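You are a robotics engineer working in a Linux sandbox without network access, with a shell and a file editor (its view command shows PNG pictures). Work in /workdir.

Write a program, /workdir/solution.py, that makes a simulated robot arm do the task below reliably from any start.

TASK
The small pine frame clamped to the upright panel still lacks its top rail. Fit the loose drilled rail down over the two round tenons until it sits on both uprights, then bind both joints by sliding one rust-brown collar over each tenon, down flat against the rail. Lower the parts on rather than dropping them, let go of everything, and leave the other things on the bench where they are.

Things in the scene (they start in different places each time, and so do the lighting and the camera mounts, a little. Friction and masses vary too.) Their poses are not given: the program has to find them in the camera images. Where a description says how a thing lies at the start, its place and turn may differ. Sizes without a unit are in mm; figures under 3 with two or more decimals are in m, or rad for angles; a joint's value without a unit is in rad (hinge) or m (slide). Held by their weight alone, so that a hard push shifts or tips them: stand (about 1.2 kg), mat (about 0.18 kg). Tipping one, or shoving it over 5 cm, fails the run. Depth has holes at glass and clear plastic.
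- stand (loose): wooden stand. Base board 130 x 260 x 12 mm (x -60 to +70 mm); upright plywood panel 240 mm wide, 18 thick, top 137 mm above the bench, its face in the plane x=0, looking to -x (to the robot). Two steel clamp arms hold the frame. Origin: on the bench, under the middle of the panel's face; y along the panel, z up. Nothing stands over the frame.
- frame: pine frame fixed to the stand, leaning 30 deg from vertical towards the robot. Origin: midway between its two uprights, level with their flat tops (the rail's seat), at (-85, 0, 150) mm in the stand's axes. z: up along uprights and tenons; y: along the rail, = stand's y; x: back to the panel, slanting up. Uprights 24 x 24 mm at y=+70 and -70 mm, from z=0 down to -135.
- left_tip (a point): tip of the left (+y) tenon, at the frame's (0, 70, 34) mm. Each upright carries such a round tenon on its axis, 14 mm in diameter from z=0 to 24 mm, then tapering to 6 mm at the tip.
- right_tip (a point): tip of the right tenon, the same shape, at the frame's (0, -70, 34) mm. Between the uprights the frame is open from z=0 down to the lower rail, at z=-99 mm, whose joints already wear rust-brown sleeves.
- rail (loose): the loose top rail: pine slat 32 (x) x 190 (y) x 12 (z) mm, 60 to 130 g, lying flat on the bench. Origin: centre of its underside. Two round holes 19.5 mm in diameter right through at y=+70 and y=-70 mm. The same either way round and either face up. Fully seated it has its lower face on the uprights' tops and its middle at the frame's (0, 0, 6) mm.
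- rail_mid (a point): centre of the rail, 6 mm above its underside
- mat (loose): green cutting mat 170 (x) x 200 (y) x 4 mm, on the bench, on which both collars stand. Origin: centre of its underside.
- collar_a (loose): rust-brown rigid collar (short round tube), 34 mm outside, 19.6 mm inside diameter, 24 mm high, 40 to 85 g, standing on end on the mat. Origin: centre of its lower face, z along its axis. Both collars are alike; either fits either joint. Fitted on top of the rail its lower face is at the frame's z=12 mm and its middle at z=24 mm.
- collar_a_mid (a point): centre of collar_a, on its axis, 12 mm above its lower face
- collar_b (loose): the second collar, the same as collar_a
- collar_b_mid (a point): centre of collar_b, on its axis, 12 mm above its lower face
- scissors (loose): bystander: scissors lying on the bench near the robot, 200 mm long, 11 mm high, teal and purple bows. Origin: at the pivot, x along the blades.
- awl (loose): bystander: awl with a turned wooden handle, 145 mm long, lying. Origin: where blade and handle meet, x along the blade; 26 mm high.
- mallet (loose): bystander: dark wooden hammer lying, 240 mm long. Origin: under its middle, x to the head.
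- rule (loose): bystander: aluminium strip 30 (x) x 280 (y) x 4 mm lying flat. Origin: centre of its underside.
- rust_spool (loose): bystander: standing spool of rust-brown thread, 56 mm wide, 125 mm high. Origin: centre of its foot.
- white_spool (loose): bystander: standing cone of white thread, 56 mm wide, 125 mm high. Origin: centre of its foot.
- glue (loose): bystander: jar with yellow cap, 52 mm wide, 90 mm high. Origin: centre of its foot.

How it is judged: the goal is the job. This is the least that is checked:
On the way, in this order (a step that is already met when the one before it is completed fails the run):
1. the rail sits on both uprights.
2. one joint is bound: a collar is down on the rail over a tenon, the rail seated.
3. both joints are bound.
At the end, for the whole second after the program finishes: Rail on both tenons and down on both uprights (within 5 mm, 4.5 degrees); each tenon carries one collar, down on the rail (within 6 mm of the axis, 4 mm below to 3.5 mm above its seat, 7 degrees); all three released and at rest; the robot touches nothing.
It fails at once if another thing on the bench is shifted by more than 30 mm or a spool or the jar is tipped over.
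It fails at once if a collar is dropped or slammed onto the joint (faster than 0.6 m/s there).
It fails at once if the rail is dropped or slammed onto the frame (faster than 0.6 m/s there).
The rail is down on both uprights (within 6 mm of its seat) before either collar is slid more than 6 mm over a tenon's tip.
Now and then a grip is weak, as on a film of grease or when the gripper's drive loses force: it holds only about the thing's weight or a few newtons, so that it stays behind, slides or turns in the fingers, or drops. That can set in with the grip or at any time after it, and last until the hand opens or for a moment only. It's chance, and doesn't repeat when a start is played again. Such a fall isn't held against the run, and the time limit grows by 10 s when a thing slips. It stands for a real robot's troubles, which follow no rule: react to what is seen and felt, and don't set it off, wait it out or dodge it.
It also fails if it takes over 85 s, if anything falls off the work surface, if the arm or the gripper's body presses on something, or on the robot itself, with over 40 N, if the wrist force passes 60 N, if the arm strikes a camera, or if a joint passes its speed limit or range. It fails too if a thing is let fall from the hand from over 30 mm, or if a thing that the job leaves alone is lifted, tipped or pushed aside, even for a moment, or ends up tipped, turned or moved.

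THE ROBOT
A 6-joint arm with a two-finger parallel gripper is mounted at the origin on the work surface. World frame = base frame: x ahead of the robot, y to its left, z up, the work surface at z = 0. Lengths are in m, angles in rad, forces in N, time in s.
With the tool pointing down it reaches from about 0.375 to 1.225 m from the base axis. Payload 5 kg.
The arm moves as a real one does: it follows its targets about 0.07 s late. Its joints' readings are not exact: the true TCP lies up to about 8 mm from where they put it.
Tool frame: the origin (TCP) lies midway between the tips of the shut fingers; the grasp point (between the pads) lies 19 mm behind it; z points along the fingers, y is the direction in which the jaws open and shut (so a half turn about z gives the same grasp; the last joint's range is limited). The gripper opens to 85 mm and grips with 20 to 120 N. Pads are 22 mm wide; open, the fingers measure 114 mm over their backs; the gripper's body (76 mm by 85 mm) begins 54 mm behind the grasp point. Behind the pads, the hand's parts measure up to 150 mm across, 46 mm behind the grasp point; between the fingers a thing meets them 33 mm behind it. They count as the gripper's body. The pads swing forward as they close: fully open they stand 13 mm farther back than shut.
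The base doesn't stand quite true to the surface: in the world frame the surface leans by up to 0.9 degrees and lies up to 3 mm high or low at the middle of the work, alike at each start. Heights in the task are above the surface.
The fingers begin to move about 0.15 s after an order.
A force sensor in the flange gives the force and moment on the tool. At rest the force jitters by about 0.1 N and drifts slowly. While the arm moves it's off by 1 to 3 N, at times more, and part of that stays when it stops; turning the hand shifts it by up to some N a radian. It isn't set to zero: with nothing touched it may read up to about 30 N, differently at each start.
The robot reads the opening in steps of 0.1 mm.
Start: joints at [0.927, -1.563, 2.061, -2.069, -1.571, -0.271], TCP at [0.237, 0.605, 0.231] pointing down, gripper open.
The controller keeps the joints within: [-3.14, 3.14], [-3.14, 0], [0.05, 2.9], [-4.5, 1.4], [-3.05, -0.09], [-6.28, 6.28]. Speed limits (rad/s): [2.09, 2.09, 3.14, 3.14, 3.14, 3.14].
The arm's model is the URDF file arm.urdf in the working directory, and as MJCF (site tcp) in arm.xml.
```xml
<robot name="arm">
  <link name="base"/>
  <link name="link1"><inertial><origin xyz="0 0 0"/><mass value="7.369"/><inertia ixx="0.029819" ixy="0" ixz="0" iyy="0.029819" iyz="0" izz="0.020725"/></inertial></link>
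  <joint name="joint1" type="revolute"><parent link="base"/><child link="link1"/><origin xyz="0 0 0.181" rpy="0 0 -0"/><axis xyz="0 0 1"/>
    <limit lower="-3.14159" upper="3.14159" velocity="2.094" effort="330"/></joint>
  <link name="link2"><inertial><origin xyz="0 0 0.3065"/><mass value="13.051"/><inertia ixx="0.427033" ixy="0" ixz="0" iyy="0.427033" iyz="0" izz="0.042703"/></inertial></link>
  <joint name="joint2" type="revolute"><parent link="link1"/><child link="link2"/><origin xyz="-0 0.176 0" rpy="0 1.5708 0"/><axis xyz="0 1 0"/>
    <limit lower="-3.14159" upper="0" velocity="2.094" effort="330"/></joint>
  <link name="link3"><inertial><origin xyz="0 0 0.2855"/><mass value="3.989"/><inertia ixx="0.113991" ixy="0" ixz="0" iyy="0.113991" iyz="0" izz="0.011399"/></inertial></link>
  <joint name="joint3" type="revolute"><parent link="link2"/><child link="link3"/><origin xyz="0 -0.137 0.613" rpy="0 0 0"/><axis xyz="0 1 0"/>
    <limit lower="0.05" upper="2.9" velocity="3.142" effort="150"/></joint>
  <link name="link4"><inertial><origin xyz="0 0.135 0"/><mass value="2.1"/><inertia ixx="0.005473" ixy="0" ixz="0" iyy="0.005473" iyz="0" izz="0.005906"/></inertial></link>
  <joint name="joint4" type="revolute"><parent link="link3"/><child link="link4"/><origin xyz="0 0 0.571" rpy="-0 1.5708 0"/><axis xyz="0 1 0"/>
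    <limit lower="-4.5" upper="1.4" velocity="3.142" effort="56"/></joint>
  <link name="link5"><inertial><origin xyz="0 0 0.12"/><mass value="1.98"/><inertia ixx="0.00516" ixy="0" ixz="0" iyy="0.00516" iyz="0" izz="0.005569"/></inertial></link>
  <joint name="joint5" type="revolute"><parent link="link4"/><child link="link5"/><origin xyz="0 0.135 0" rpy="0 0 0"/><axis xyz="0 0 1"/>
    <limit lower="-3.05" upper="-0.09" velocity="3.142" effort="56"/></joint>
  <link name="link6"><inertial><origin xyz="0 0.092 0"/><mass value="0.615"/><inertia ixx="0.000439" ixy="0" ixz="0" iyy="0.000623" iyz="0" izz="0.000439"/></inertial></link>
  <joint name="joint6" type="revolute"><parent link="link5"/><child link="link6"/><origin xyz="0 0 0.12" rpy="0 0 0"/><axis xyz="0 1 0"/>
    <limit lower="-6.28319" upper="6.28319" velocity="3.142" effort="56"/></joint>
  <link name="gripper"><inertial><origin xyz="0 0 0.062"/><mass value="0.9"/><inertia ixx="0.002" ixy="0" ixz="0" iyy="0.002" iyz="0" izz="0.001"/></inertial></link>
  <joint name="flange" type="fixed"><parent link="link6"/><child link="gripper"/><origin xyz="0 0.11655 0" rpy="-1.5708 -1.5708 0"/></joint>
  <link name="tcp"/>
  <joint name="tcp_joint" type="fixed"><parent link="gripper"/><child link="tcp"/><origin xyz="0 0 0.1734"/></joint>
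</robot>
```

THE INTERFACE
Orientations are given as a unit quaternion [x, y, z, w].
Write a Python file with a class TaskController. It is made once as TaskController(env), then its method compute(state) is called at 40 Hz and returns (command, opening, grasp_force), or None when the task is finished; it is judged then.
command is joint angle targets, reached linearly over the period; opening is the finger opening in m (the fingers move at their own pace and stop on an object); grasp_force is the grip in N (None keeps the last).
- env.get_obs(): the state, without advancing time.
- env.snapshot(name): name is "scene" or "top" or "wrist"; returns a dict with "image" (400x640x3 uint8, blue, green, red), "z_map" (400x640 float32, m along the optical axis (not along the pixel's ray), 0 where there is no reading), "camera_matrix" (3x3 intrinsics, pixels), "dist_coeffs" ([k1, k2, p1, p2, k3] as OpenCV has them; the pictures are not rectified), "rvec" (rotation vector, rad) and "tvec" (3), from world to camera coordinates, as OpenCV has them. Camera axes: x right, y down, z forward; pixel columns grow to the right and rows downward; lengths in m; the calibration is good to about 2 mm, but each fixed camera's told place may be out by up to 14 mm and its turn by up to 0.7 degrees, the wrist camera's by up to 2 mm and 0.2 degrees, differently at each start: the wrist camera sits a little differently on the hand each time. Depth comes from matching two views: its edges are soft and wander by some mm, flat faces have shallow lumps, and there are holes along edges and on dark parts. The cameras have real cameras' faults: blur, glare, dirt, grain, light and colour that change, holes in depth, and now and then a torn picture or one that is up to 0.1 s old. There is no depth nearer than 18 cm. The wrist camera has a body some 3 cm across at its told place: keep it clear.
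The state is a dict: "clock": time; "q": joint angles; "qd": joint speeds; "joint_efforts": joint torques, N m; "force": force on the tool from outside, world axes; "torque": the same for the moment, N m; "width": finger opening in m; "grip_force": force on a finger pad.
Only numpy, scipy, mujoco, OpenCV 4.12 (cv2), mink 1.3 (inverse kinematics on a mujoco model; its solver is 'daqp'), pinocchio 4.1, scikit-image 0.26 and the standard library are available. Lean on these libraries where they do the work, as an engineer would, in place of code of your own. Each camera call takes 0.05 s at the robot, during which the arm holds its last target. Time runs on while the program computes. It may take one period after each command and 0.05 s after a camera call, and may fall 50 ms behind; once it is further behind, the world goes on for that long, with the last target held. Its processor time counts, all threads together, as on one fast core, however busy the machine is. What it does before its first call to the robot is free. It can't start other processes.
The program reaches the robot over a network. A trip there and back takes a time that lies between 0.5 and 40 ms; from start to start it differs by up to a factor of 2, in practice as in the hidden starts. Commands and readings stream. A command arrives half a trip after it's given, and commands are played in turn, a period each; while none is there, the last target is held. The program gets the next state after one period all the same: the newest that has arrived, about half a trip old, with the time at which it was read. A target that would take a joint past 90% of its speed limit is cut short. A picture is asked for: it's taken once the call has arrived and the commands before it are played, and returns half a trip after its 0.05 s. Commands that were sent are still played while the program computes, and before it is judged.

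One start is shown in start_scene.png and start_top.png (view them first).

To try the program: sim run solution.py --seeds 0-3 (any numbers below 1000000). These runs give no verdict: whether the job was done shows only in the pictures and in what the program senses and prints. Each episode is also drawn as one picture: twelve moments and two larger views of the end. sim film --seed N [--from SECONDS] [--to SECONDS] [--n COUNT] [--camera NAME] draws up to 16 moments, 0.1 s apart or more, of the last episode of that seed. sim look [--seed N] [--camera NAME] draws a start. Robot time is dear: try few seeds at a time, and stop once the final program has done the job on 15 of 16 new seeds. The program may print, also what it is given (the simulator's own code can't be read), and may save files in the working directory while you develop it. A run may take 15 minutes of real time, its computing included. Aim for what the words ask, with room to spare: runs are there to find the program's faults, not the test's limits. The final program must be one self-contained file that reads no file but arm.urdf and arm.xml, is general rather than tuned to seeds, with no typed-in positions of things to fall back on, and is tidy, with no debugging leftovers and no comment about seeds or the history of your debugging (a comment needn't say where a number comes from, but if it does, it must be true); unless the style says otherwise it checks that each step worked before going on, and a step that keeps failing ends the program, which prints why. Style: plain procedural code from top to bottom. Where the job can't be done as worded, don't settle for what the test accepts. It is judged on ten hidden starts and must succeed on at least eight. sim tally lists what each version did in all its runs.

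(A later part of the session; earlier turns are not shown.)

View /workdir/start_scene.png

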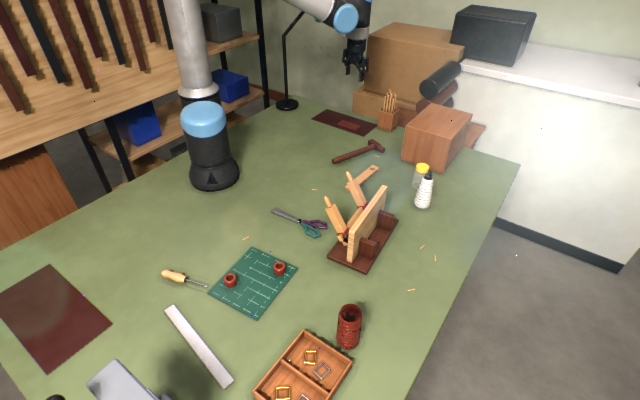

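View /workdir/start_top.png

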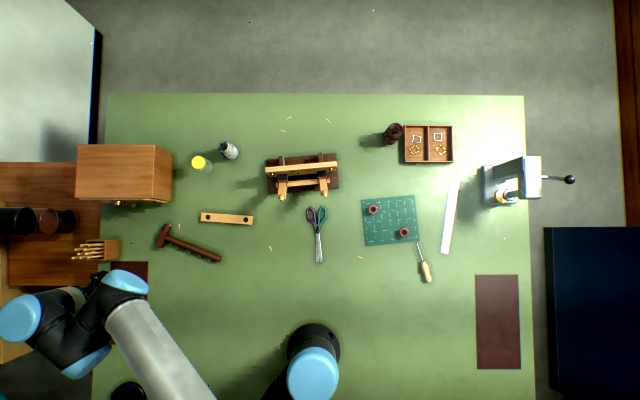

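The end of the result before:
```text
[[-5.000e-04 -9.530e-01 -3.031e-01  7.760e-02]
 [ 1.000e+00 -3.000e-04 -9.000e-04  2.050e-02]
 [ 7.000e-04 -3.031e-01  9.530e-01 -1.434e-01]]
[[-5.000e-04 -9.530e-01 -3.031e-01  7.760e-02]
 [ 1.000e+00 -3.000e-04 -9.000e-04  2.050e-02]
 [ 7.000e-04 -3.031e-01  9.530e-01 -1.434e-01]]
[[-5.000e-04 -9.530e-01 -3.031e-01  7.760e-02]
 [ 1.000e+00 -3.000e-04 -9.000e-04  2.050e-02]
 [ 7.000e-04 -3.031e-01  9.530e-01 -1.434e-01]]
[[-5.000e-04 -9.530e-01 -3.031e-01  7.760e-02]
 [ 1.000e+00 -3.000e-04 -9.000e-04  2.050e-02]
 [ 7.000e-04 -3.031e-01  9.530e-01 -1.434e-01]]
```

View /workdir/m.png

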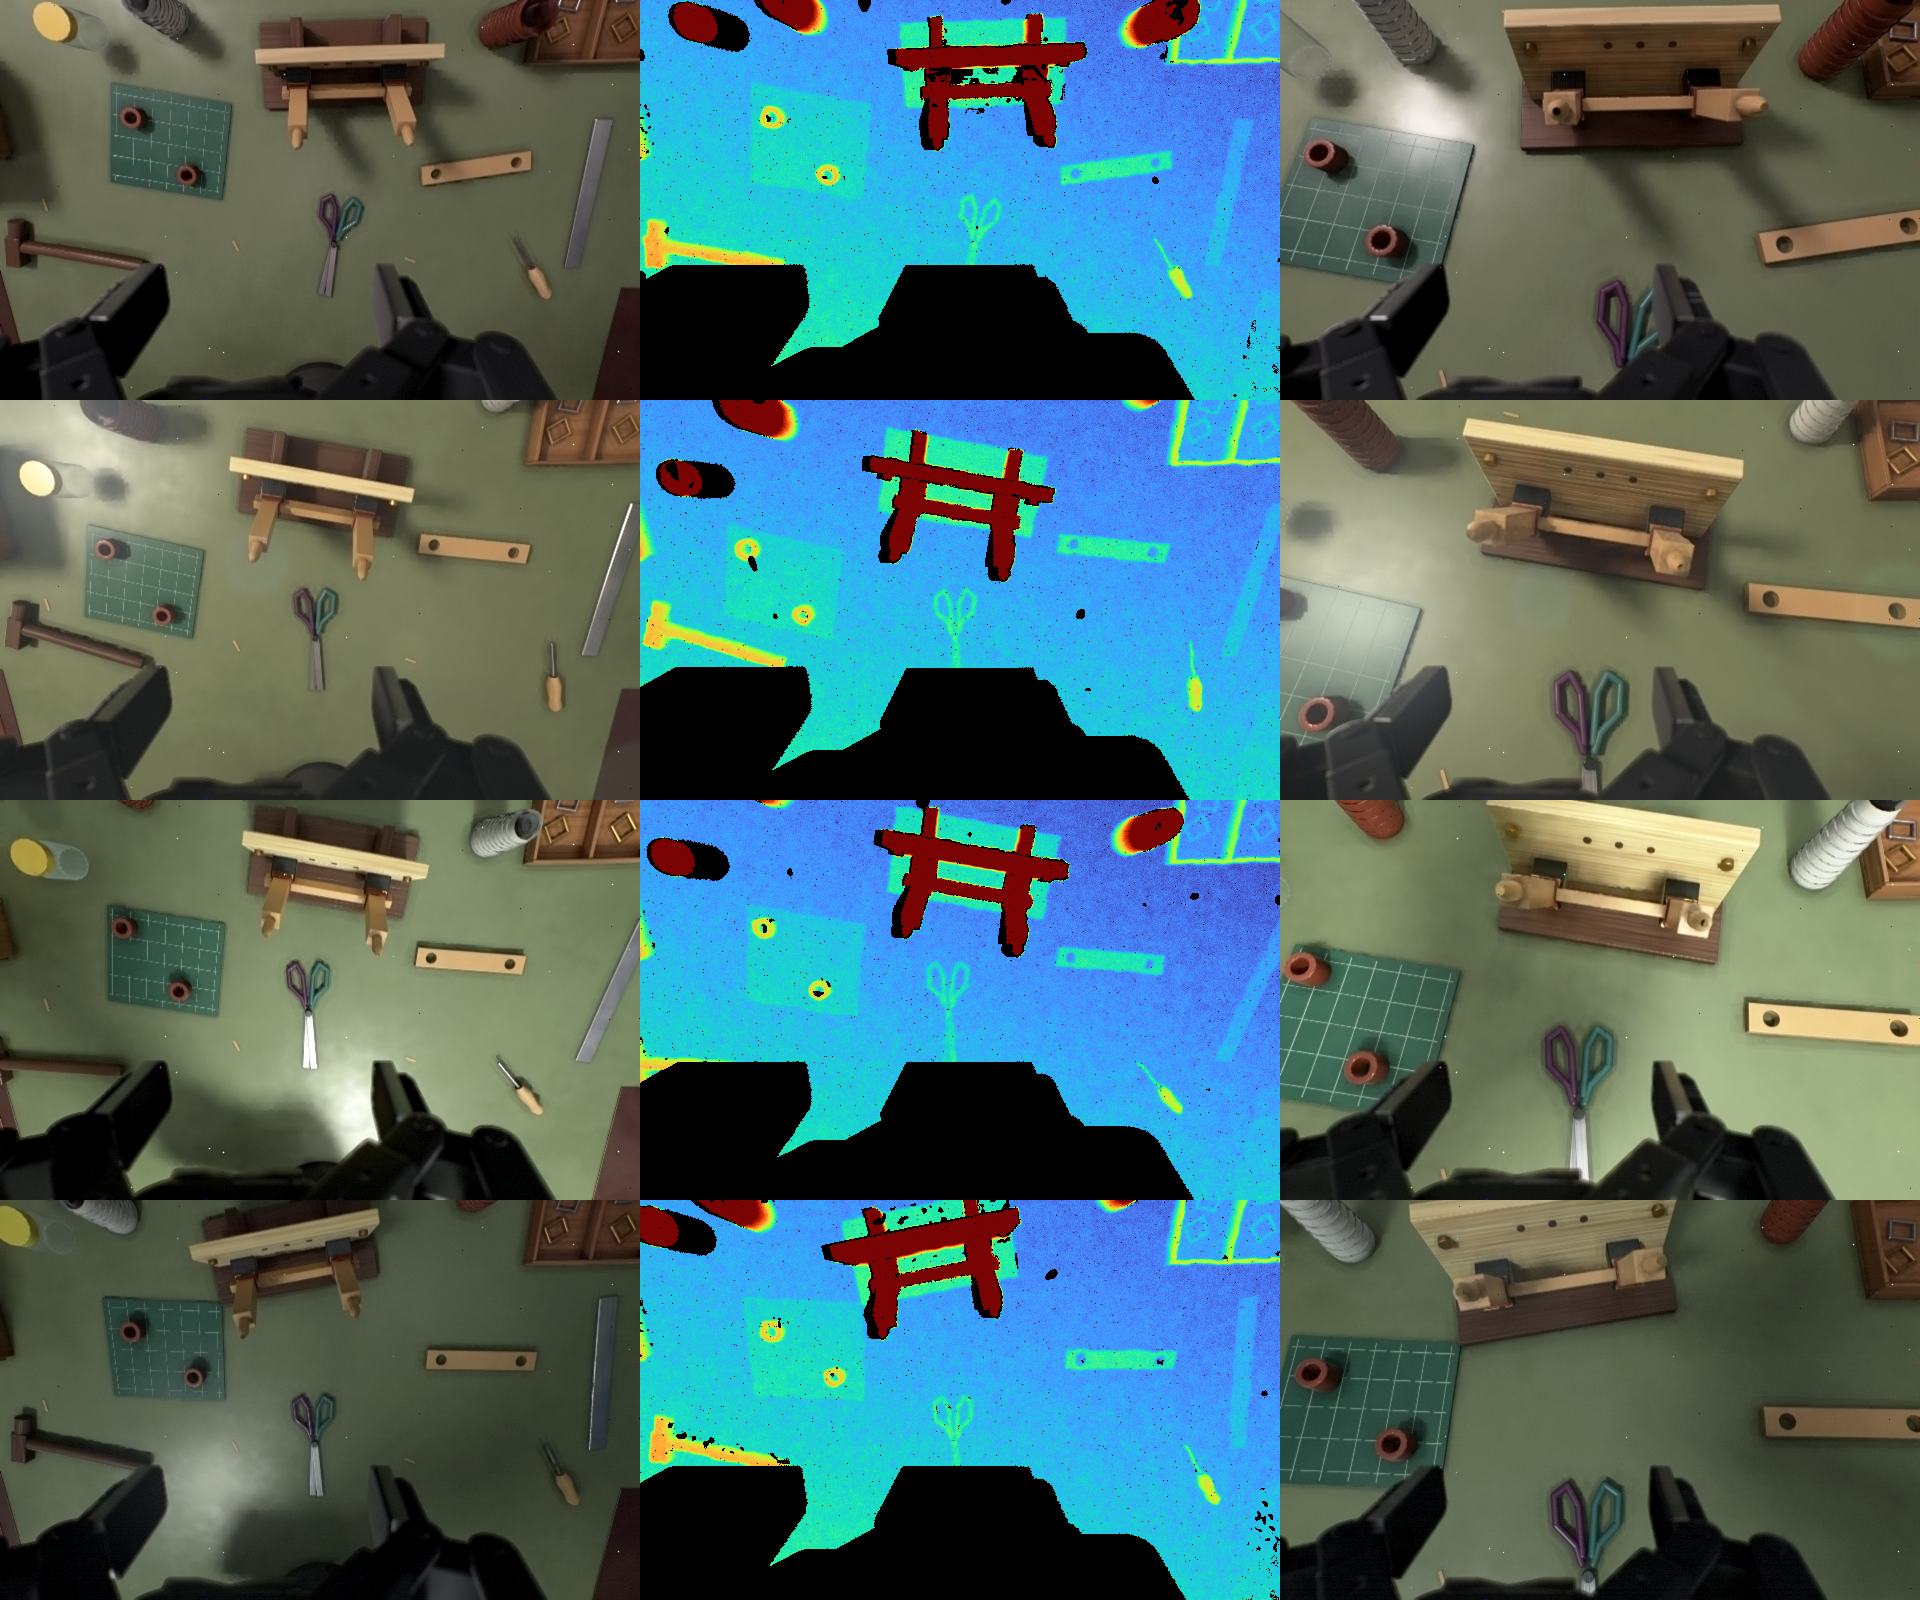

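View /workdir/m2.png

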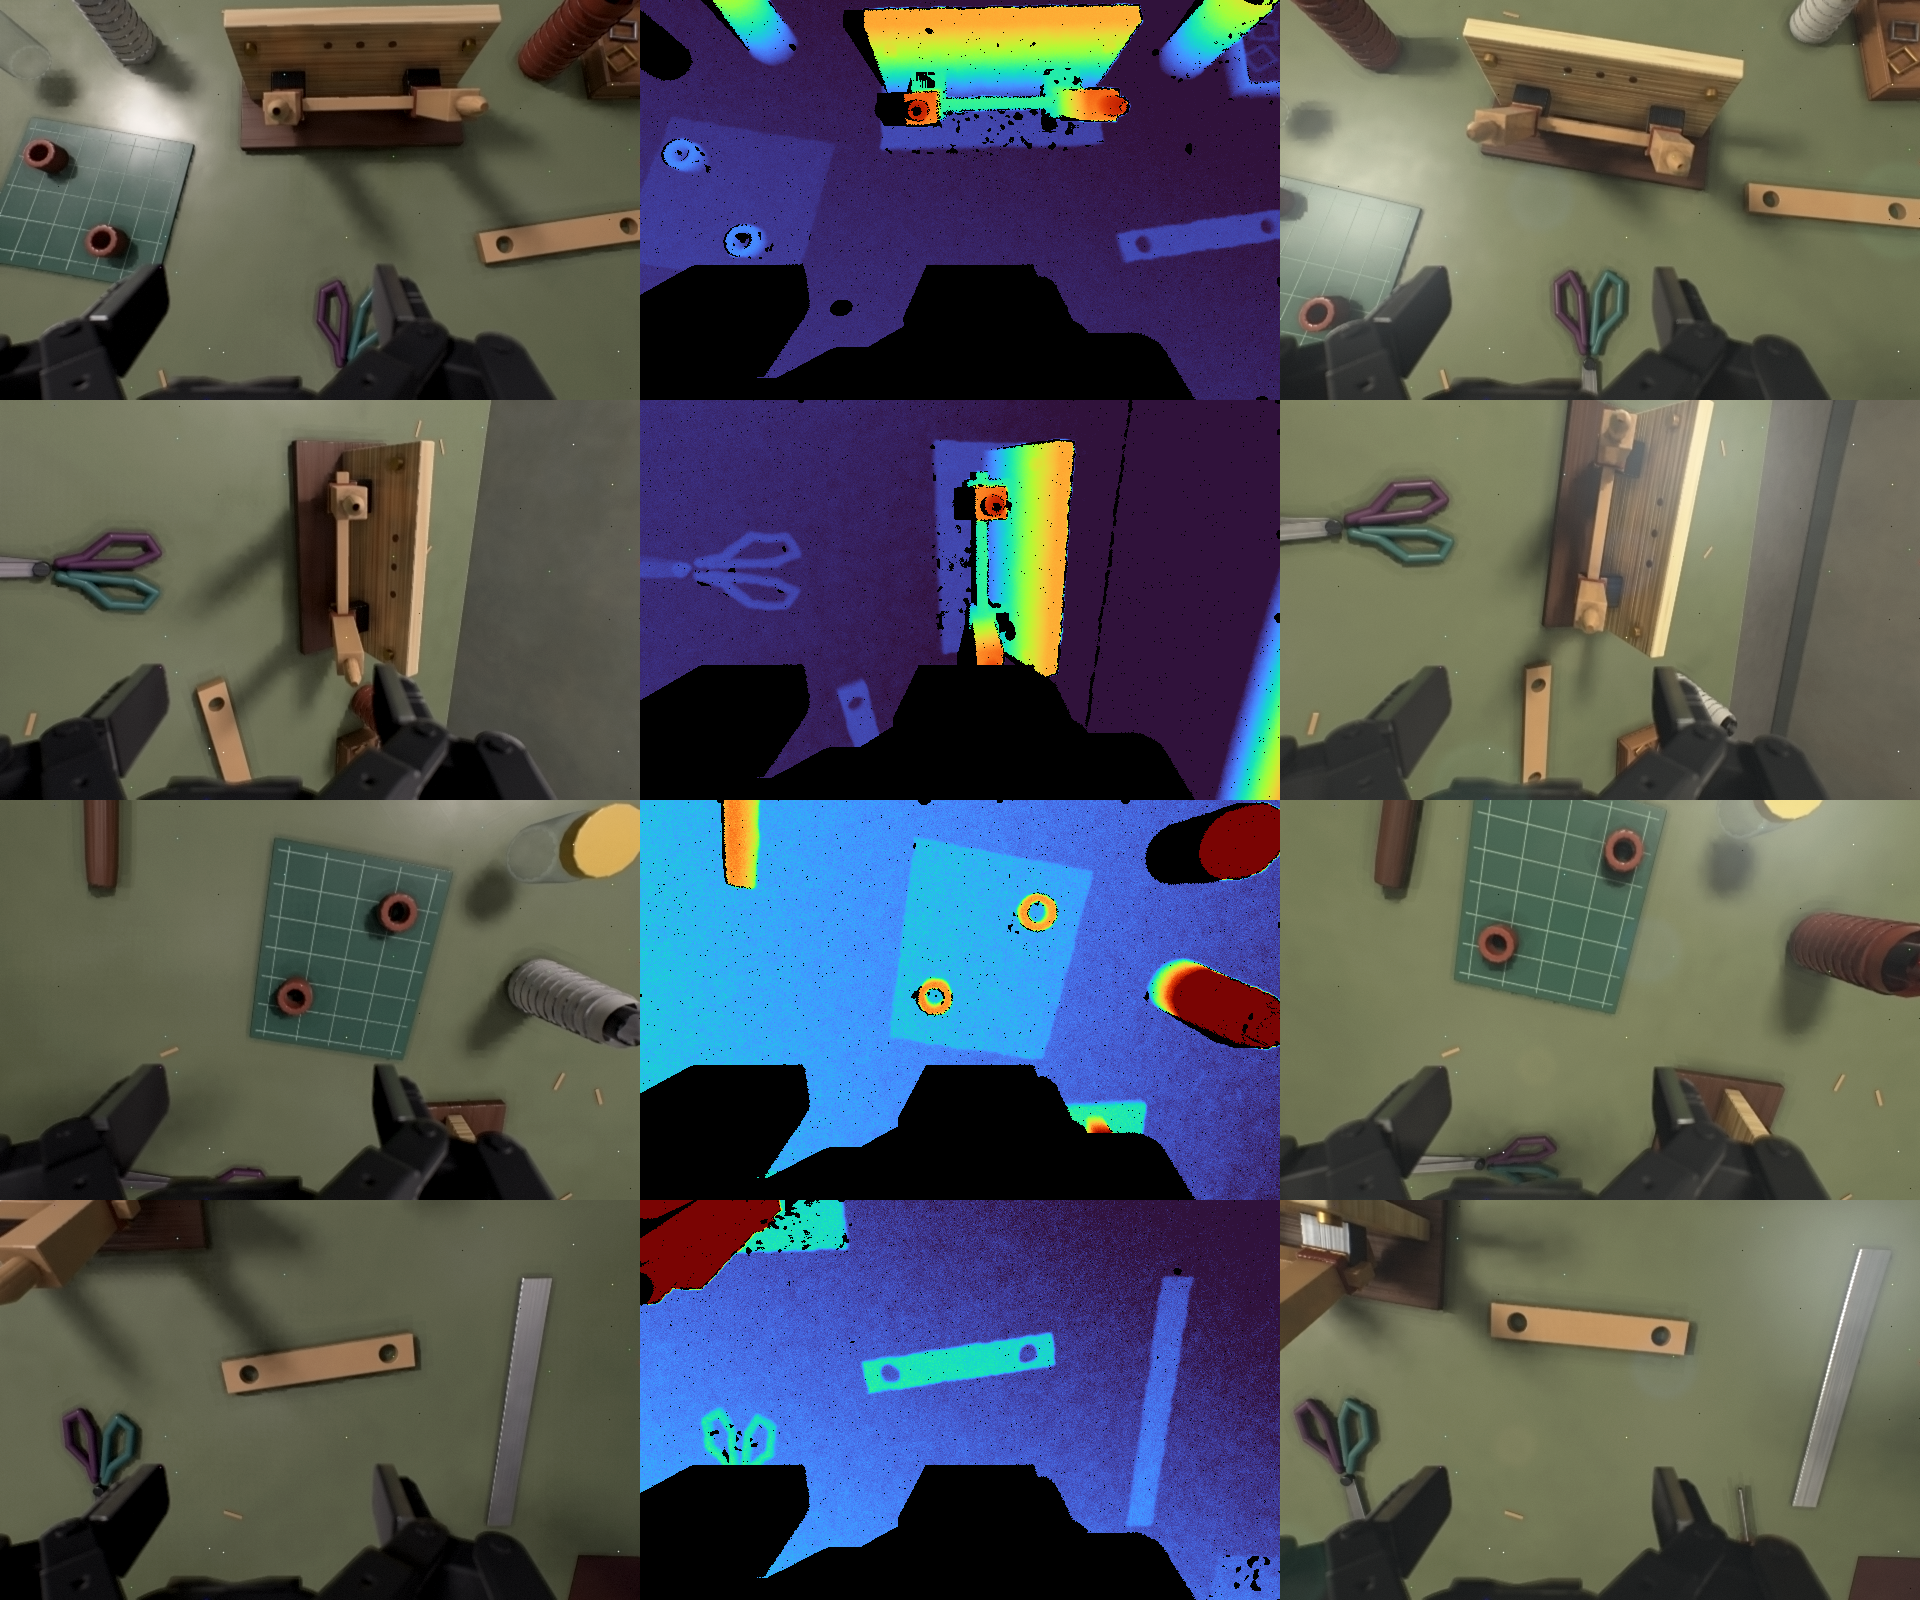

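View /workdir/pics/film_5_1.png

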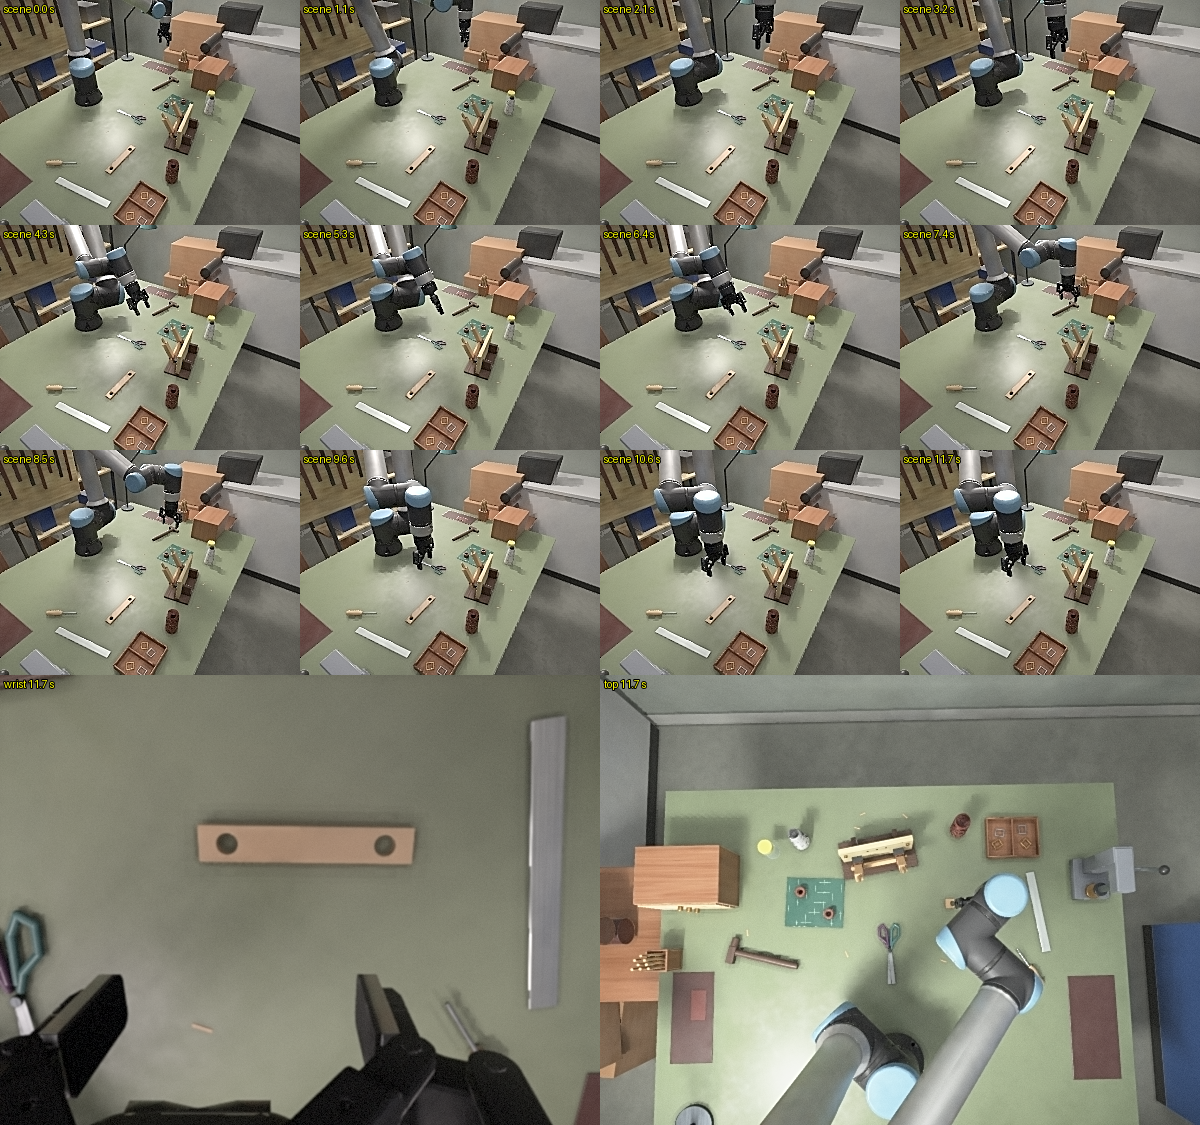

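```bash
cd /workdir; cat > dev/fit1.py <<'E'
from dev.util import *
import glob,time
from scipy.optimize import least_squares
from scipy.spatial.transform import Rotation as Rot
np.set_printoptions(precision=2,suppress=True,linewidth=150)
def mk(R=np.eye(3),p=(0,0,0)):
    T=np.eye(4); T[:3,:3]=R; T[:3,3]=p; return T
def ap(T,P): return P@T[:3,:3].T+T[:3,3]
FR=mk(Rot.from_euler('y',-30,degrees=True).as_matrix(),(-.085,0,.15))
def box(P,c,h):
    d=np.abs(P-c)-h; return np.linalg.norm(np.maximum(d,0),axis=1)+np.minimum(d.max(1),0)
def sdf(P):
    S=ap(FR,P); F=P.copy(); F[:,1]=np.abs(F[:,1])-.07
    r=np.hypot(F[:,0],F[:,1]); rad=np.interp(F[:,2],[.024,.034],[.007,.003])
    ten=np.maximum(r-rad,np.abs(F[:,2]-.017)-.017)
    return np.min([box(S,(.009,0,.0685),(.009,.12,.0685)),box(S,(.005,0,.006),(.065,.13,.006)),box(F,(0,0,-.0675),(.012,.012,.0675)),ten],0)
def plane(P):
    Q=P[::6,::6].reshape(-1,3); Q=Q[np.abs(Q[:,2])<.03]; A=np.c_[Q[:,:2],np.ones(len(Q))]; k=np.ones(len(Q),bool)
    for t in (.01,.005,.003,.002,.002):
        c=np.linalg.lstsq(A[k],Q[k,2],rcond=None)[0]; k=np.abs(A@c-Q[:,2])<t
    return c,np.std((A@c-Q[:,2])[k])
for f in sorted(glob.glob('data/e_*')):
    o=pickle.load(open(f,'rb')); print(f)
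    P=cloud(o['survey']); c,_=plane(P); h=P[...,2]-P[...,0]*c[0]-P[...,1]*c[1]-c[2]
    n,lab=cv2.connectedComponents(cv2.dilate(np.uint8(h>.158),np.ones((5,5))))
    tips=[np.nanmean(P[(lab==i)&(h>.158)],0) for i in range(1,n) if ((lab==i)&(h>.158)).sum()>20]
    a,b=[(a,b) for a in tips for b in tips if a[1]>b[1] and abs(np.linalg.norm(a-b)-.14)<.012][0]
    yaw=np.arctan2(-(a-b)[0],(a-b)[1]); R=Rot.from_euler('z',yaw).as_matrix()@FR[:3,:3]; T=mk(R,(a+b)/2-R@(.003,0,.02))
    T0=None;ims=[]
    for n in ('f1','f0','survey','l','r'):
        P=cloud(o[n]); c,sd=plane(P); 
        print(n,'plane tilt',np.degrees(c[:2]),'z@work',1e3*(c@(.55,0,1)).round(5),'sd',round(sd*1e3,2))
        if len(n)==1: continue
        Q=P.reshape(-1,3); Q=Q[~np.isnan(Q[:,0])]; Q=Q[Q[:,2]-Q[:,:2]@c[:2]-c[2]>.008]
        t=time.time()
        for g,fs in ((.008,.002),(.003,.0007)):
            L=ap(np.linalg.inv(T),Q); L=L[np.abs(sdf(L))<g]; L=np.vstack([L[L[:,2]>-.04],L[L[:,2]<=-.04][::8]])
            D=lambda x: mk(Rot.from_rotvec(x[3:]*10).as_matrix(),x[:3])
            r=least_squares(lambda x:sdf(ap(np.linalg.inv(D(x)),L)),np.zeros(6),loss='cauchy',f_scale=fs,x_scale=1e-3,max_nfev=15); T=T@D(r.x)
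        if T0 is None: T0=T
        E=np.linalg.inv(T0)@T
        S=T@np.linalg.inv(FR)
        print('   ',T[:3,3]*1e3,'d',E[:3,3]*1e3,np.degrees(Rot.from_matrix(E[:3,:3]).as_rotvec()),'stand z',round(1e3*(S[2,3]-S[:2,3]@c[:2]-c[2]),2),Rot.from_matrix(S[:3,:3]).as_euler('xyz',degrees=True),len(L),round(np.median(np.abs(r.fun))*1e3,2),round(time.time()-t,2))
        if n!='survey':
            w=o[n]; s=4; im=cv2.resize(w['image'],None,fx=s,fy=s,interpolation=cv2.INTER_CUBIC)
            for y in (.07,-.07):
                pts=[(sx*.012,y+sy*.012,0) for sx in (-1,0,1) for sy in (-1,0,1)]+[(.003*np.cos(a),y+.003*np.sin(a),.034) for a in np.arange(0,6.28,.8)]
                uv=cv2.projectPoints(ap(T,np.array(pts)),np.array(w['rvec']),np.array(w['tvec']),np.array(w['camera_matrix']),np.array(w['dist_coeffs']))[0][:,0]
                uv=(uv+.5)*s-.5
                for p in uv: cv2.circle(im,tuple(np.int32(p.round())),2,(255,0,0),-1)
                ims.append(cv2.getRectSubPix(im,(300,300),tuple(uv[4].astype(float))))
    globals().setdefault('rows',[]).append(np.hstack(ims))
cv2.imwrite('m.png',np.vstack(rows))
E
python3 -m dev.fit1
```

View /workdir/m.png

```text
data/e_21762786.pkl
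f1 plane tilt [-0.94  0.31] z@work -6.41 sd 0.85
    [584.28 -40.54 143.05] d [ 0. -0. -0.] [ 0.  0. -0.] stand z 0.03 [0.38 1.05 1.49] 4223 0.48 0.18
f0 plane tilt [-1.02  0.59] z@work -6.01 sd 0.81
    [584.41 -40.39 143.08] d [ 0.13  0.14 -0.04] [ 0.27 -0.18  0.14] stand z 0.28 [0.55 0.87 1.75] 5415 0.46 0.18
survey plane tilt [-0.95  0.47] z@work -4.87 sd 0.99
    [584.   -41.79 144.37] d [ 0.37 -1.23  1.31] [ 0.24 -0.2   0.2 ] stand z 0.24 [0.49 0.85 1.78] 2568 0.64 0.12
l plane tilt [-0.88  0.07] z@work -2.5300000000000002 sd 0.77
r plane tilt [-0.99  0.67] z@work -3.5100000000000002 sd 0.78
data/e_21763294.pkl
f1 plane tilt [-0.81  0.49] z@work -6.34 sd 0.85
    [556.52  12.71 143.83] d [0. 0. 0.] [ 0. -0. -0.] stand z 0.08 [ 0.3   0.92 -9.68] 4951 0.45 0.16
f0 plane tilt [-0.94  0.44] z@work -7.19 sd 0.8
    [554.59  13.55 142.76] d [-2.31  0.5   0.05] [ 0.03 -0.09  0.04] stand z 0.15 [ 0.31  0.84 -9.63] 5510 0.45 0.18
survey plane tilt [-0.91  0.28] z@work -5.0600000000000005 sd 0.98
    [554.16  11.8  145.04] d [-1.31 -1.29  2.11] [-0.08  0.03  0.13] stand z 0.07 [ 0.17  0.95 -9.61] 2551 0.65 0.1
l plane tilt [-0.7   0.17] z@work -3.33 sd 0.77
r plane tilt [-0.92  0.49] z@work -4.78 sd 0.78
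data/e_21763723.pkl
f1 plane tilt [-0.94  0.32] z@work -8.09 sd 0.83
    [586.24  -3.7  141.46] d [ 0. -0. -0.] [ 0. -0.  0.] stand z 0.16 [ 0.19  0.98 -9.83] 4623 0.51 0.2
f0 plane tilt [-1.    0.47] z@work -7.6899999999999995 sd 0.8
    [586.43  -4.02 141.75] d [ 0.35 -0.28  0.13] [ 0.16 -0.05  0.03] stand z 0.29 [ 0.31  0.93 -9.72] 5305 0.44 0.15
survey plane tilt [-0.97  0.41] z@work -6.6899999999999995 sd 1.0
    [585.2   -5.02 142.61] d [-0.14 -1.47  1.39] [ 0.02 -0.05 -0.09] stand z 0.06 [ 0.25  0.93 -9.9 ] 2618 0.62 0.1
l plane tilt [-0.84  0.06] z@work -4.5 sd 0.77
r plane tilt [-1.    0.63] z@work -5.71 sd 0.79
data/e_21763863.pkl
f1 plane tilt [-0.88  0.31] z@work -6.94 sd 0.85
    [608.39  27.21 142.34] d [0. 0. 0.] [0. 0. 0.] stand z 0.03 [ 0.63  0.79 10.02] 4219 0.48 0.15
f0 plane tilt [-0.97  0.52] z@work -6.37 sd 0.8
    [609.02  29.67 142.96] d [1.2  2.32 0.01] [0.01 0.1  0.06] stand z -0.0 [ 0.61  0.89 10.09] 5186 0.49 0.18
survey plane tilt [-0.95  0.42] z@work -4.56 sd 0.99
    [608.71  28.56 144.72] d [1.64 1.31 1.81] [-0.06  0.04  0.17] stand z 0.06 [ 0.49  0.83 10.14] 2628 0.65 0.12
l plane tilt [-0.85  0.07] z@work -2.52 sd 0.78
r plane tilt [-0.98  0.63] z@work -3.65 sd 0.78
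```

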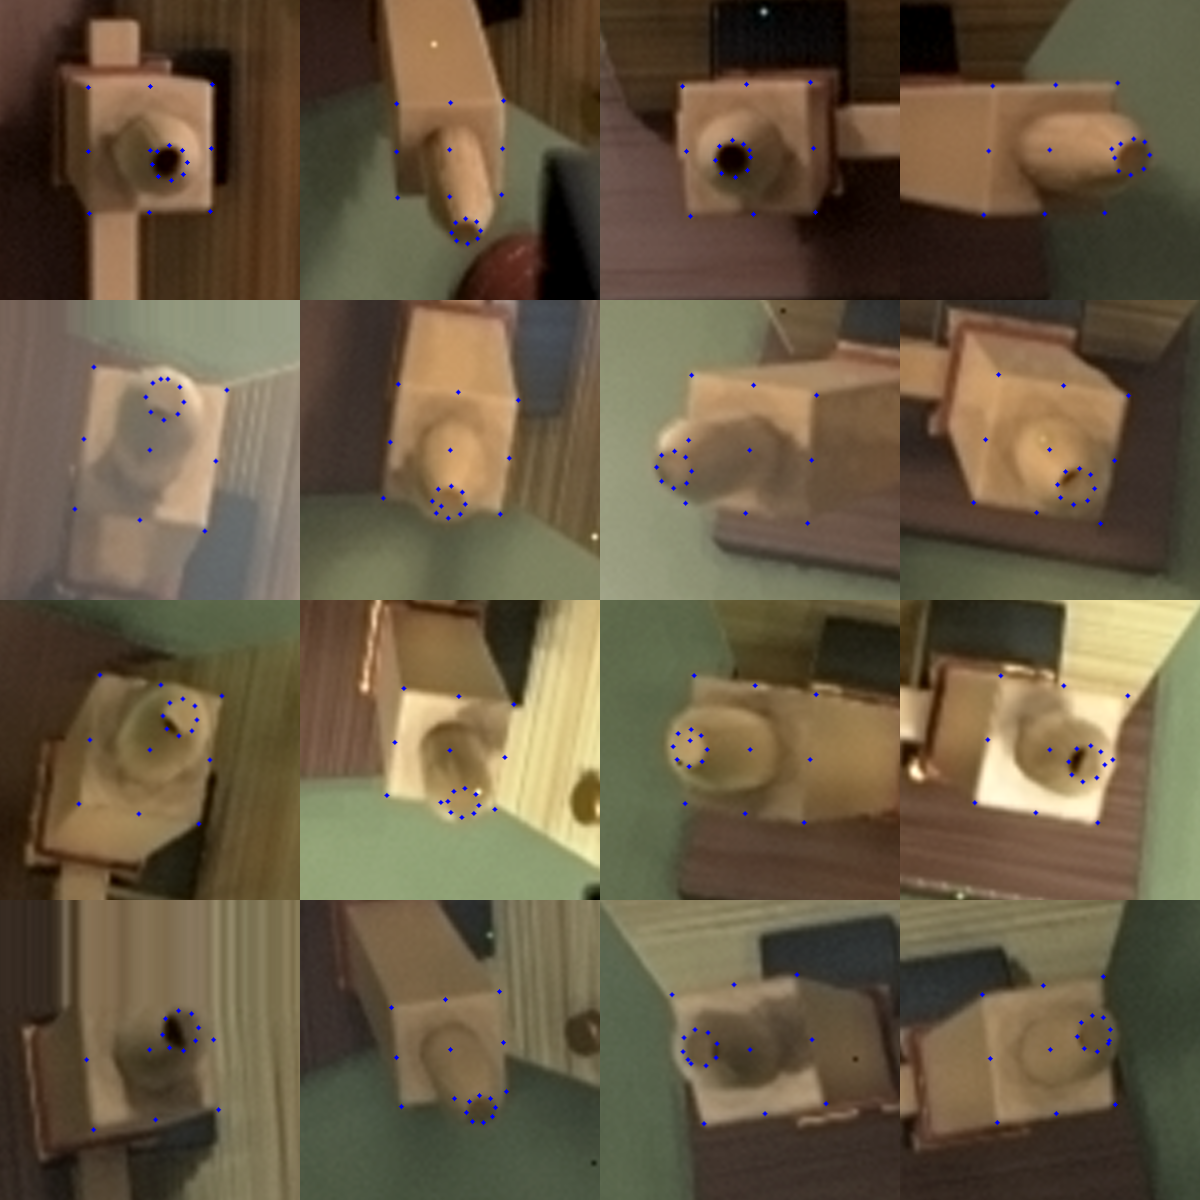

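```bash
cd /workdir; cat > solution.py <<'E'
"""Fit the top rail on the frame's two tenons, then slide a collar over each tenon."""
from types import SimpleNamespace

import cv2
import mink
import mujoco
import numpy as np
from scipy.optimize import least_squares
from scipy.spatial.transform import Rotation

PERIOD = 0.025
JOINT_SPEED = 0.7 * np.array([2.09, 2.09, 3.14, 3.14, 3.14, 3.14])
TOOL_DOWN = np.diag([1.0, -1.0, -1.0])
UP = np.array([0.0, 0.0, 1.0])
TENON_Y = 0.070
TENON_TOP = 0.034
RAIL_HALF = np.array([0.016, 0.095, 0.006])
COLLAR_R, COLLAR_BORE, COLLAR_HALF = 0.017, 0.0098, 0.012
PICK_OPENING = 0.060
GRIP_FORCE = 60.0
SAFE_HEIGHT = 0.22


class Failed(Exception):
    pass


def pose(R=np.eye(3), p=(0.0, 0.0, 0.0)):
    T = np.eye(4)
    T[:3, :3], T[:3, 3] = R, p
    return T


def turn(rotvec):
    return Rotation.from_rotvec(rotvec).as_matrix()


def shift(x=0.0, y=0.0, z=0.0):
    return pose(p=(x, y, z))


def apply(T, points):
    return points @ T[:3, :3].T + T[:3, 3]


def local(T, points):
    return (points - T[:3, 3]) @ T[:3, :3]


def tilt_to(axis):
    normal = np.cross(UP, axis)
    sine = np.linalg.norm(normal)
    return normal * np.arctan2(sine, axis[2]) / max(sine, 1e-12)


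FRAME_ON_STAND = pose(turn([0, -np.pi / 6, 0]), (-0.085, 0, 0.150))


def box_distance(points, centre, half):
    d = np.abs(points - centre) - half
    return np.linalg.norm(np.maximum(d, 0), axis=1) + np.minimum(d.max(axis=1), 0)


def stand_distance(points):
    on_stand = apply(FRAME_ON_STAND, points)
    folded = np.c_[points[:, 0], np.abs(points[:, 1]) - TENON_Y, points[:, 2]]
    radius = np.interp(folded[:, 2], [0.024, TENON_TOP], [0.007, 0.003])
    tenon = np.maximum(np.hypot(folded[:, 0], folded[:, 1]) - radius, np.abs(folded[:, 2] - 0.017) - 0.017)
    return np.min([box_distance(on_stand, (0.009, 0, 0.0685), (0.009, 0.120, 0.0685)),
                   box_distance(on_stand, (0.005, 0, 0.006), (0.065, 0.130, 0.006)),
                   box_distance(folded, (0, 0, -0.0675), (0.012, 0.012, 0.0675)), tenon], axis=0)


def rail_distance(points):
    from_hole = np.hypot(points[:, 0], np.abs(points[:, 1]) - TENON_Y)
    return np.maximum(box_distance(points, 0, RAIL_HALF), 0.00975 - from_hole)


def collar_distance(points):
    section = np.c_[np.hypot(points[:, 0], points[:, 1]), points[:, 2]]
    return box_distance(section, ((COLLAR_R + COLLAR_BORE) / 2, 0), ((COLLAR_R - COLLAR_BORE) / 2, COLLAR_HALF))


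def thin(points, count):
    return points[::len(points) // count + 1]


def fit(distance, T, points, gates, free=(0, 1, 2, 3, 4, 5), count=1500):
    free = list(free)

    def nudge(x):
        step = np.zeros(6)
        step[free] = x
        return pose(turn(10 * step[3:]), step[:3])

    for gate in gates:
        near = local(T, points)
        near = thin(near[np.abs(distance(near)) < gate], count)
        if len(near) < 20:
            break
        result = least_squares(lambda x: distance(local(nudge(x), near)), np.zeros(len(free)),
                               loss="cauchy", f_scale=gate / 4, x_scale=1e-3, max_nfev=12, ftol=1e-4)
        T = T @ nudge(result.x)
    return T


def tcp_pose(bot, q):
    bot.arm.update(q)
    return bot.arm.get_transform_frame_to_world("tcp", "site").as_matrix()


def solve_ik(bot, T, q):
    bot.arm.update(q)
    bot.task.set_target(mink.SE3.from_matrix(T))
    for _ in range(20):
        step = mink.solve_ik(bot.arm, [bot.task], 1.0, "daqp", 1e-6)
        bot.arm.integrate_inplace(step, 1.0)
        if np.abs(step).max() < 1e-3:
            return bot.arm.q.copy()
    raise Failed("a pose is out of the arm's reach")


def coordinates(T):
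    tilt = tilt_to(-T[:3, 2])
    x_axis = turn(-tilt) @ T[:3, 0]
    return np.r_[T[:3, 3], tilt[:2], np.arctan2(x_axis[1], x_axis[0])]


def tool_pose(c):
    return pose(turn([c[3], c[4], 0]) @ turn([0, 0, c[5]]) @ TOOL_DOWN, c[:3])


def wait(bot, seconds):
    for _ in range(round(seconds / PERIOD)):
        yield bot.q, bot.opening, GRIP_FORCE


def step_to(bot, T):
    bot.target, bot.q = T, solve_ik(bot, T, bot.q)
    yield from wait(bot, PERIOD)


def move(bot, *poses, pace=1.0):
    stops = np.array([coordinates(T) for T in (bot.target, *poses)])
    legs = np.diff(stops, axis=0)
    q, times = bot.q, []
    for stop, leg in zip(stops, legs):
        rate = np.zeros(6)
        for share in (0.25, 0.5, 0.75, 1.0):
            q, before = solve_ik(bot, tool_pose(stop + share * leg), q), q
            rate = np.maximum(rate, 4 * np.abs(q - before))
        times.append(max(1.875 * (rate / JOINT_SPEED).max(), 2.0 * np.sqrt(np.linalg.norm(leg[:3])),
                         1.0 * np.sqrt(np.linalg.norm(leg[3:])), 0.1) / pace)
    times = np.array(times)
    starts = np.r_[0, np.cumsum(times[:-1] - 0.4 * np.minimum(times[:-1], times[1:]))]
    for t in np.arange(PERIOD, starts[-1] + times[-1] + PERIOD, PERIOD):
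        s = np.clip((t - starts) / times, 0, 1)
        yield from step_to(bot, tool_pose(stops[0] + s ** 3 * (10 - 15 * s + 6 * s * s) @ legs))


def raised(T, height=SAFE_HEIGHT):
    return shift(z=max(0.0, height - T[2, 3])) @ T


def read_force(bot):
    samples = []
    for _ in range(4):
        yield from wait(bot, PERIOD)
        samples.append(np.r_[bot.state["force"], bot.state["torque"]])
    return np.mean(samples, axis=0)


def camera_pose(shot):
    return np.linalg.inv(pose(turn(np.ravel(shot["rvec"])), np.ravel(shot["tvec"])))


def aim(bot, R, point, distance):
    ray = np.array([0.0, -0.19, 0.98])
    return pose(R, point - R @ apply(bot.camera, distance * ray))


def look(bot):
    yield from wait(bot, 0.25)
    shot = bot.env.snapshot("wrist")
    depth = shot["z_map"]
    image = cv2.blur(shot["image"], (3, 3)).astype(np.float32)
    return SimpleNamespace(points=apply(camera_pose(shot), bot.rays * depth[..., None]), valid=depth > 0,
                           redness=image[..., 2] - image[..., 1])


def find_bench(view):
    points = thin(view.points[view.valid], 5000)
    A = np.c_[points[:, :2], np.ones(len(points))]
    plane = np.zeros(3)
    for gate in (0.03, 0.01, 0.005, 0.003, 0.002):
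        flat = np.abs(A @ plane - points[:, 2]) < gate
        plane = np.linalg.lstsq(A[flat], points[flat, 2], rcond=None)[0]
    normal = np.array([-plane[0], -plane[1], 1.0])
    return pose(turn(tilt_to(normal / np.linalg.norm(normal))), (0, 0, plane[2]))


def blobs(view, mask, least):
    mask = mask & view.valid
    joined = cv2.morphologyEx(mask.astype(np.uint8), cv2.MORPH_CLOSE, np.ones((3, 3)))
    count, labels, stats, _ = cv2.connectedComponentsWithStats(joined)
    labels, points = labels[mask], view.points[mask]
    return [points[labels == i] for i in range(1, count) if stats[i, cv2.CC_STAT_AREA] >= least]


def find_frame(view, bench):
    height = local(bench, view.points)[..., 2]
    tops = [b.mean(axis=0) for b in blobs(view, height > 0.158, 15) if np.ptp(b, axis=0).max() < 0.06]
    for left in tops:
        for right in tops:
            span = left - right
            if span[1] > 0 and abs(np.linalg.norm(span) - 2 * TENON_Y) < 0.012:
                R = bench[:3, :3] @ turn([0, 0, np.arctan2(-span[0], span[1])]) @ FRAME_ON_STAND[:3, :3]
                return fit_frame(view, bench, pose(R, (left + right) / 2 - R @ (0.003, 0, 0.02)))


def fit_frame(view, bench, frame):
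    points = view.points[view.valid]
    points = points[(local(bench, points)[:, 2] > 0.008) & (np.linalg.norm(points - frame[:3, 3], axis=1) < 0.23)]
    on_frame = local(frame, points)
    upper = (on_frame[:, 2] > -0.05) & (on_frame[:, 0] < 0.025)
    points = np.vstack([thin(points[upper], 1500), thin(points[~upper], 1500)])
    return fit(stand_distance, frame, points, (0.008, 0.003))


def find_parts(view, bench, frame):
    height = local(bench, view.points)[..., 2]
    rails, collars = [], []
    for b in blobs(view, (height > 0.007) & (view.redness > 5), 40):
        flat = local(bench, b)
        (x, y), size, angle = cv2.minAreaRect(np.float32(flat[:, :2] * 1000))
        top = np.percentile(flat[:, 2], 90)
        width, length = sorted(size)
        yaw = np.radians(angle) + (np.pi / 2 if size[0] > size[1] else 0)
        if abs(length - 190) < 15 and abs(width - 34) < 10 and abs(top - 0.013) < 0.005:
            rails.append(bench @ pose(turn([0, 0, yaw]), (x / 1000, y / 1000, top - 0.007)))
        if 26 < width and length < 46 and abs(top - 0.027) < 0.006:
            collars.append(bench @ shift(x / 1000, y / 1000, top - 0.0125))
    return rails, collars


def refine_part(view, distance, T, free, half):
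    points = view.points[view.valid]
    points = points[np.linalg.norm(points - T[:3, 3], axis=1) < 0.12]
    for gate in (0.008, 0.004):
        T = fit(distance, T, points[local(T, points)[:, 2] > 0.005 - half], (gate,), free)
    return T


def insert(bot, seated):
    axis = -seated[:3, 2]
    zero = yield from read_force(bot)
    gap = (bot.target[:3, 3] - seated[:3, 3]) @ axis
    aside = np.zeros(3)
    while gap > -0.004:
        force = bot.state["force"] - zero[:3]
        push = force @ axis
        lateral = force - push * axis
        if push > 4:
            break
        size = np.linalg.norm(lateral)
        aside += lateral / size * np.clip(size - 1.5, 0, 5) * 0.003 * PERIOD
        gap -= np.clip(3 * (gap - 0.001), 0.005, 0.03) * PERIOD
        yield from step_to(bot, shift(*(gap * axis + aside)) @ seated)
    print("insert gap", gap, "aside", aside, "force", force)
    yield from wait(bot, 0.1)


def pick_and_fit(bot, kind, part, frame, side, y):
    distance, half, free = ((rail_distance, 0.006, (0, 1, 2, 5)) if kind == "rail"
                            else (collar_distance, 0.012, (0, 1, 2)))
    if kind == "rail":
        R = part[:3, :3] @ turn([0, 0, np.sign(part[1, 1]) * side * np.pi / 2]) @ TOOL_DOWN
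    else:
        R = part[:3, :3] @ turn([0, 0, np.sign(part[1, 3]) * np.pi / 2]) @ TOOL_DOWN
    rel = part[:3, :3].T @ R
    viewpoint = aim(bot, R, part[:3, 3], 0.34 if kind == "rail" else 0.33)
    bot.opening = PICK_OPENING
    yield from move(bot, raised(viewpoint))
    view = yield from look(bot)
    old = part
    part = refine_part(view, distance, part, free, half)
    print(kind, "refined", (part - old)[:3, 3].round(4))
    grasp = part @ pose(rel, (0, 0, 0.0035 - half))
    yield from move(bot, grasp @ shift(z=-0.06), grasp)
    yield from wait(bot, 0.1)
    bot.opening = 0.0
    yield from wait(bot, 0.8)
    yield from look(bot)
    print("width", bot.state["width"], bot.state["grip_force"])
    yield from move(bot, grasp @ shift(z=-0.02))
    yield from look(bot)
    seated = frame @ pose(turn([0, 0, side * np.pi / 2]) @ TOOL_DOWN, (0, y, 0.0035 + (0 if kind == "rail" else 0.012)))
    hover = frame @ pose(turn([0, 0, side * np.pi / 2]) @ TOOL_DOWN, (0, y, 0.05))
    yield from move(bot, raised(grasp), raised(hover), hover)
    yield from look(bot)
    yield from insert(bot, seated)
    yield from look(bot)
    bot.opening = PICK_OPENING
    yield from wait(bot, 0.5)
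    yield from move(bot, hover @ shift(z=-0.02), frame_viewpoint(bot, frame, side))


def frame_viewpoint(bot, frame, side):
    return aim(bot, frame[:3, :3] @ turn([0, 0, side * np.pi / 2]) @ TOOL_DOWN, apply(frame, np.array([0, 0, 0.01])), 0.31)


def job(bot):
    shot = bot.env.snapshot("wrist")
    bot.q = np.array(bot.state["q"])
    bot.target = tcp_pose(bot, bot.q)
    bot.camera = np.linalg.inv(bot.target) @ camera_pose(shot)
    bot.lens = np.array(shot["camera_matrix"]), np.array(shot["dist_coeffs"])
    rows, columns = shot["z_map"].shape
    flat, _ = cv2.initInverseRectificationMap(*bot.lens, np.eye(3), np.eye(3), (columns, rows), cv2.CV_32FC2)
    bot.rays = np.dstack([flat, np.ones((rows, columns))])
    yield from move(bot, aim(bot, TOOL_DOWN, np.array([0.58, 0, 0]), 0.64))
    view = yield from look(bot)
    bench = find_bench(view)
    frame = find_frame(view, bench)
    rails, collars = find_parts(view, bench, frame)
    print(frame[:3, 3], [r[:3, 3] for r in rails], [c[:3, 3] for c in collars])
    side = np.sign(rails[0][1, 3] - frame[1, 3])
    yield from move(bot, frame_viewpoint(bot, frame, side))
    for kind, part, y in (("rail", rails[0], 0), ("collar", collars[0], side * TENON_Y), ("collar", collars[1], -side * TENON_Y)):
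        view = yield from look(bot)
        new = fit_frame(view, bench, frame)
        print(bot.state["clock"], "frame moved", local(frame, new[:3, 3]).round(4))
        if kind == "rail":
            frame = new
        yield from pick_and_fit(bot, kind, part, frame, side, y)
    yield from look(bot)


class TaskController:
    def __init__(self, env):
        self.bot = SimpleNamespace(env=env, opening=0.085, state=None,
                                   arm=mink.Configuration(mujoco.MjModel.from_xml_path("arm.xml")),
                                   task=mink.FrameTask("tcp", "site", 1.0, 1.0))
        self.steps = job(self.bot)

    def compute(self, state):
        self.bot.state = state
        try:
            return next(self.steps, None)
        except Failed as reason:
            print("Stopped:", reason)
            return None
E
cat > dev/tail.py <<'E'


import pickle as _pk, time as _tm, os as _os, sys as _sys, traceback as _tb
_Inner = TaskController
class _Env:
    def __init__(s, env, log): s.env, s.log = env, log
    def get_obs(s): return s.env.get_obs()
    def snapshot(s, n):
        w = s.env.snapshot(n); r = dict(w); r['name'] = n; r['st'] = s.log['st'][-1]
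        f = _sys._getframe(1); c = []
        while f and len(c) < 4: c.append(f.f_code.co_name); f = f.f_back
        r['by'] = c
        s.log['shots'].append(r); return w
class TaskController:
    def __init__(s, env):
        s.log = dict(st=[], cmd=[], shots=[]); s.c = _Inner(_Env(env, s.log)); s.name = 'data/r_%d.pkl' % (_tm.time() * 1000 % 1e9); print('LOG', s.name)
        s.last = 0
    def compute(s, st):
        s.log['st'].append(st)
        try: r = s.c.compute(st)
        except Exception: _tb.print_exc(file=_sys.stdout); r = None
        s.log['cmd'].append(r)
        if r is None: _pk.dump(s.log, open(s.name, 'wb'))
        return r
E
cat > dev/run.sh <<'E'
cd /workdir; cat solution.py dev/tail.py > dev/rec.py; sim run dev/rec.py --seeds $1
E
bash dev/run.sh 1-2
```

```text
seed 1: ran (42.56 s)
  peaks (forces smoothed over 0.04 s; joint_speed as a share of its limit): {'wrist_N': 9.49, 'joint_speed': 0.71}
  printed:
    LOG data/r_221955383.pkl
    [0.60824655 0.02854214 0.1446127 ] [array([ 5.16761384e-01, -2.79754086e-01,  3.21639480e-04])] [array([0.56695505, 0.31316749, 0.01307772]), array([0.48971976, 0.21642348, 0.01342395])]
    3.55 frame moved [ 0.0024 -0.0007 -0.001 ]
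    rail refined [ 0.0032  0.0032 -0.0001]
    width 0.030192 59.27400827407837
    insert gap 0.00045618781273090725 aside [0. 0. 0.] force [-4.10496218 -0.92578721  5.82649938]
    14.5917 frame moved [ 0.0004  0.0002 -0.0002]
    collar refined [ 0.002  -0.0066  0.0009]
    width 0.031228 59.71582786878571
    insert gap -0.0037938121872690966 aside [0. 0. 0.] force [-3.59150804 -0.24057637  4.22663933]
    28.1 frame moved [ 0.0006 -0.0001 -0.0003]
    collar refined [ 0.0018 -0.005   0.0002]
    width 0.031376 59.260194462840445
    insert gap -0.0005438121872690941 aside [0. 0. 0.] force [-3.89944861  0.45726096  4.86014524]
seed 2: ran (4.9 s)
  peaks (forces smoothed over 0.04 s; joint_speed as a share of its limit): {'wrist_N': 2.17, 'joint_speed': 0.71}
  printed:
    LOG data/r_221955387.pkl
    [0.55396194 0.01170033 0.14519281] [array([ 5.35671278e-01, -2.65822688e-01,  4.12131858e-04])] [array([0.41858816, 0.28158135, 0.01338245])]
    Traceback (most recent call last):
      File "/workdir/dev/rec.py", line 372, in compute
        try: r = s.c.compute(st)
                 ~~~~~~~~~~~^^^^
      File "/workdir/dev/rec.py", line 349, in compute
        return next(self.steps, None)
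      File "/workdir/dev/rec.py", line 329, in job
        for kind, part, y in (("rail", rails[0], 0), ("collar", collars[0], side * TENON_Y), ("collar", collars[1], -side * TENON_Y)):
                                                                                                        ~~~~~~~^^^
    IndexError: list index out of range
seed 1 drawn, picture: /workdir/pics/film_7_1.png
seed 2 drawn, picture: /workdir/pics/film_7_2.png
2 run
```

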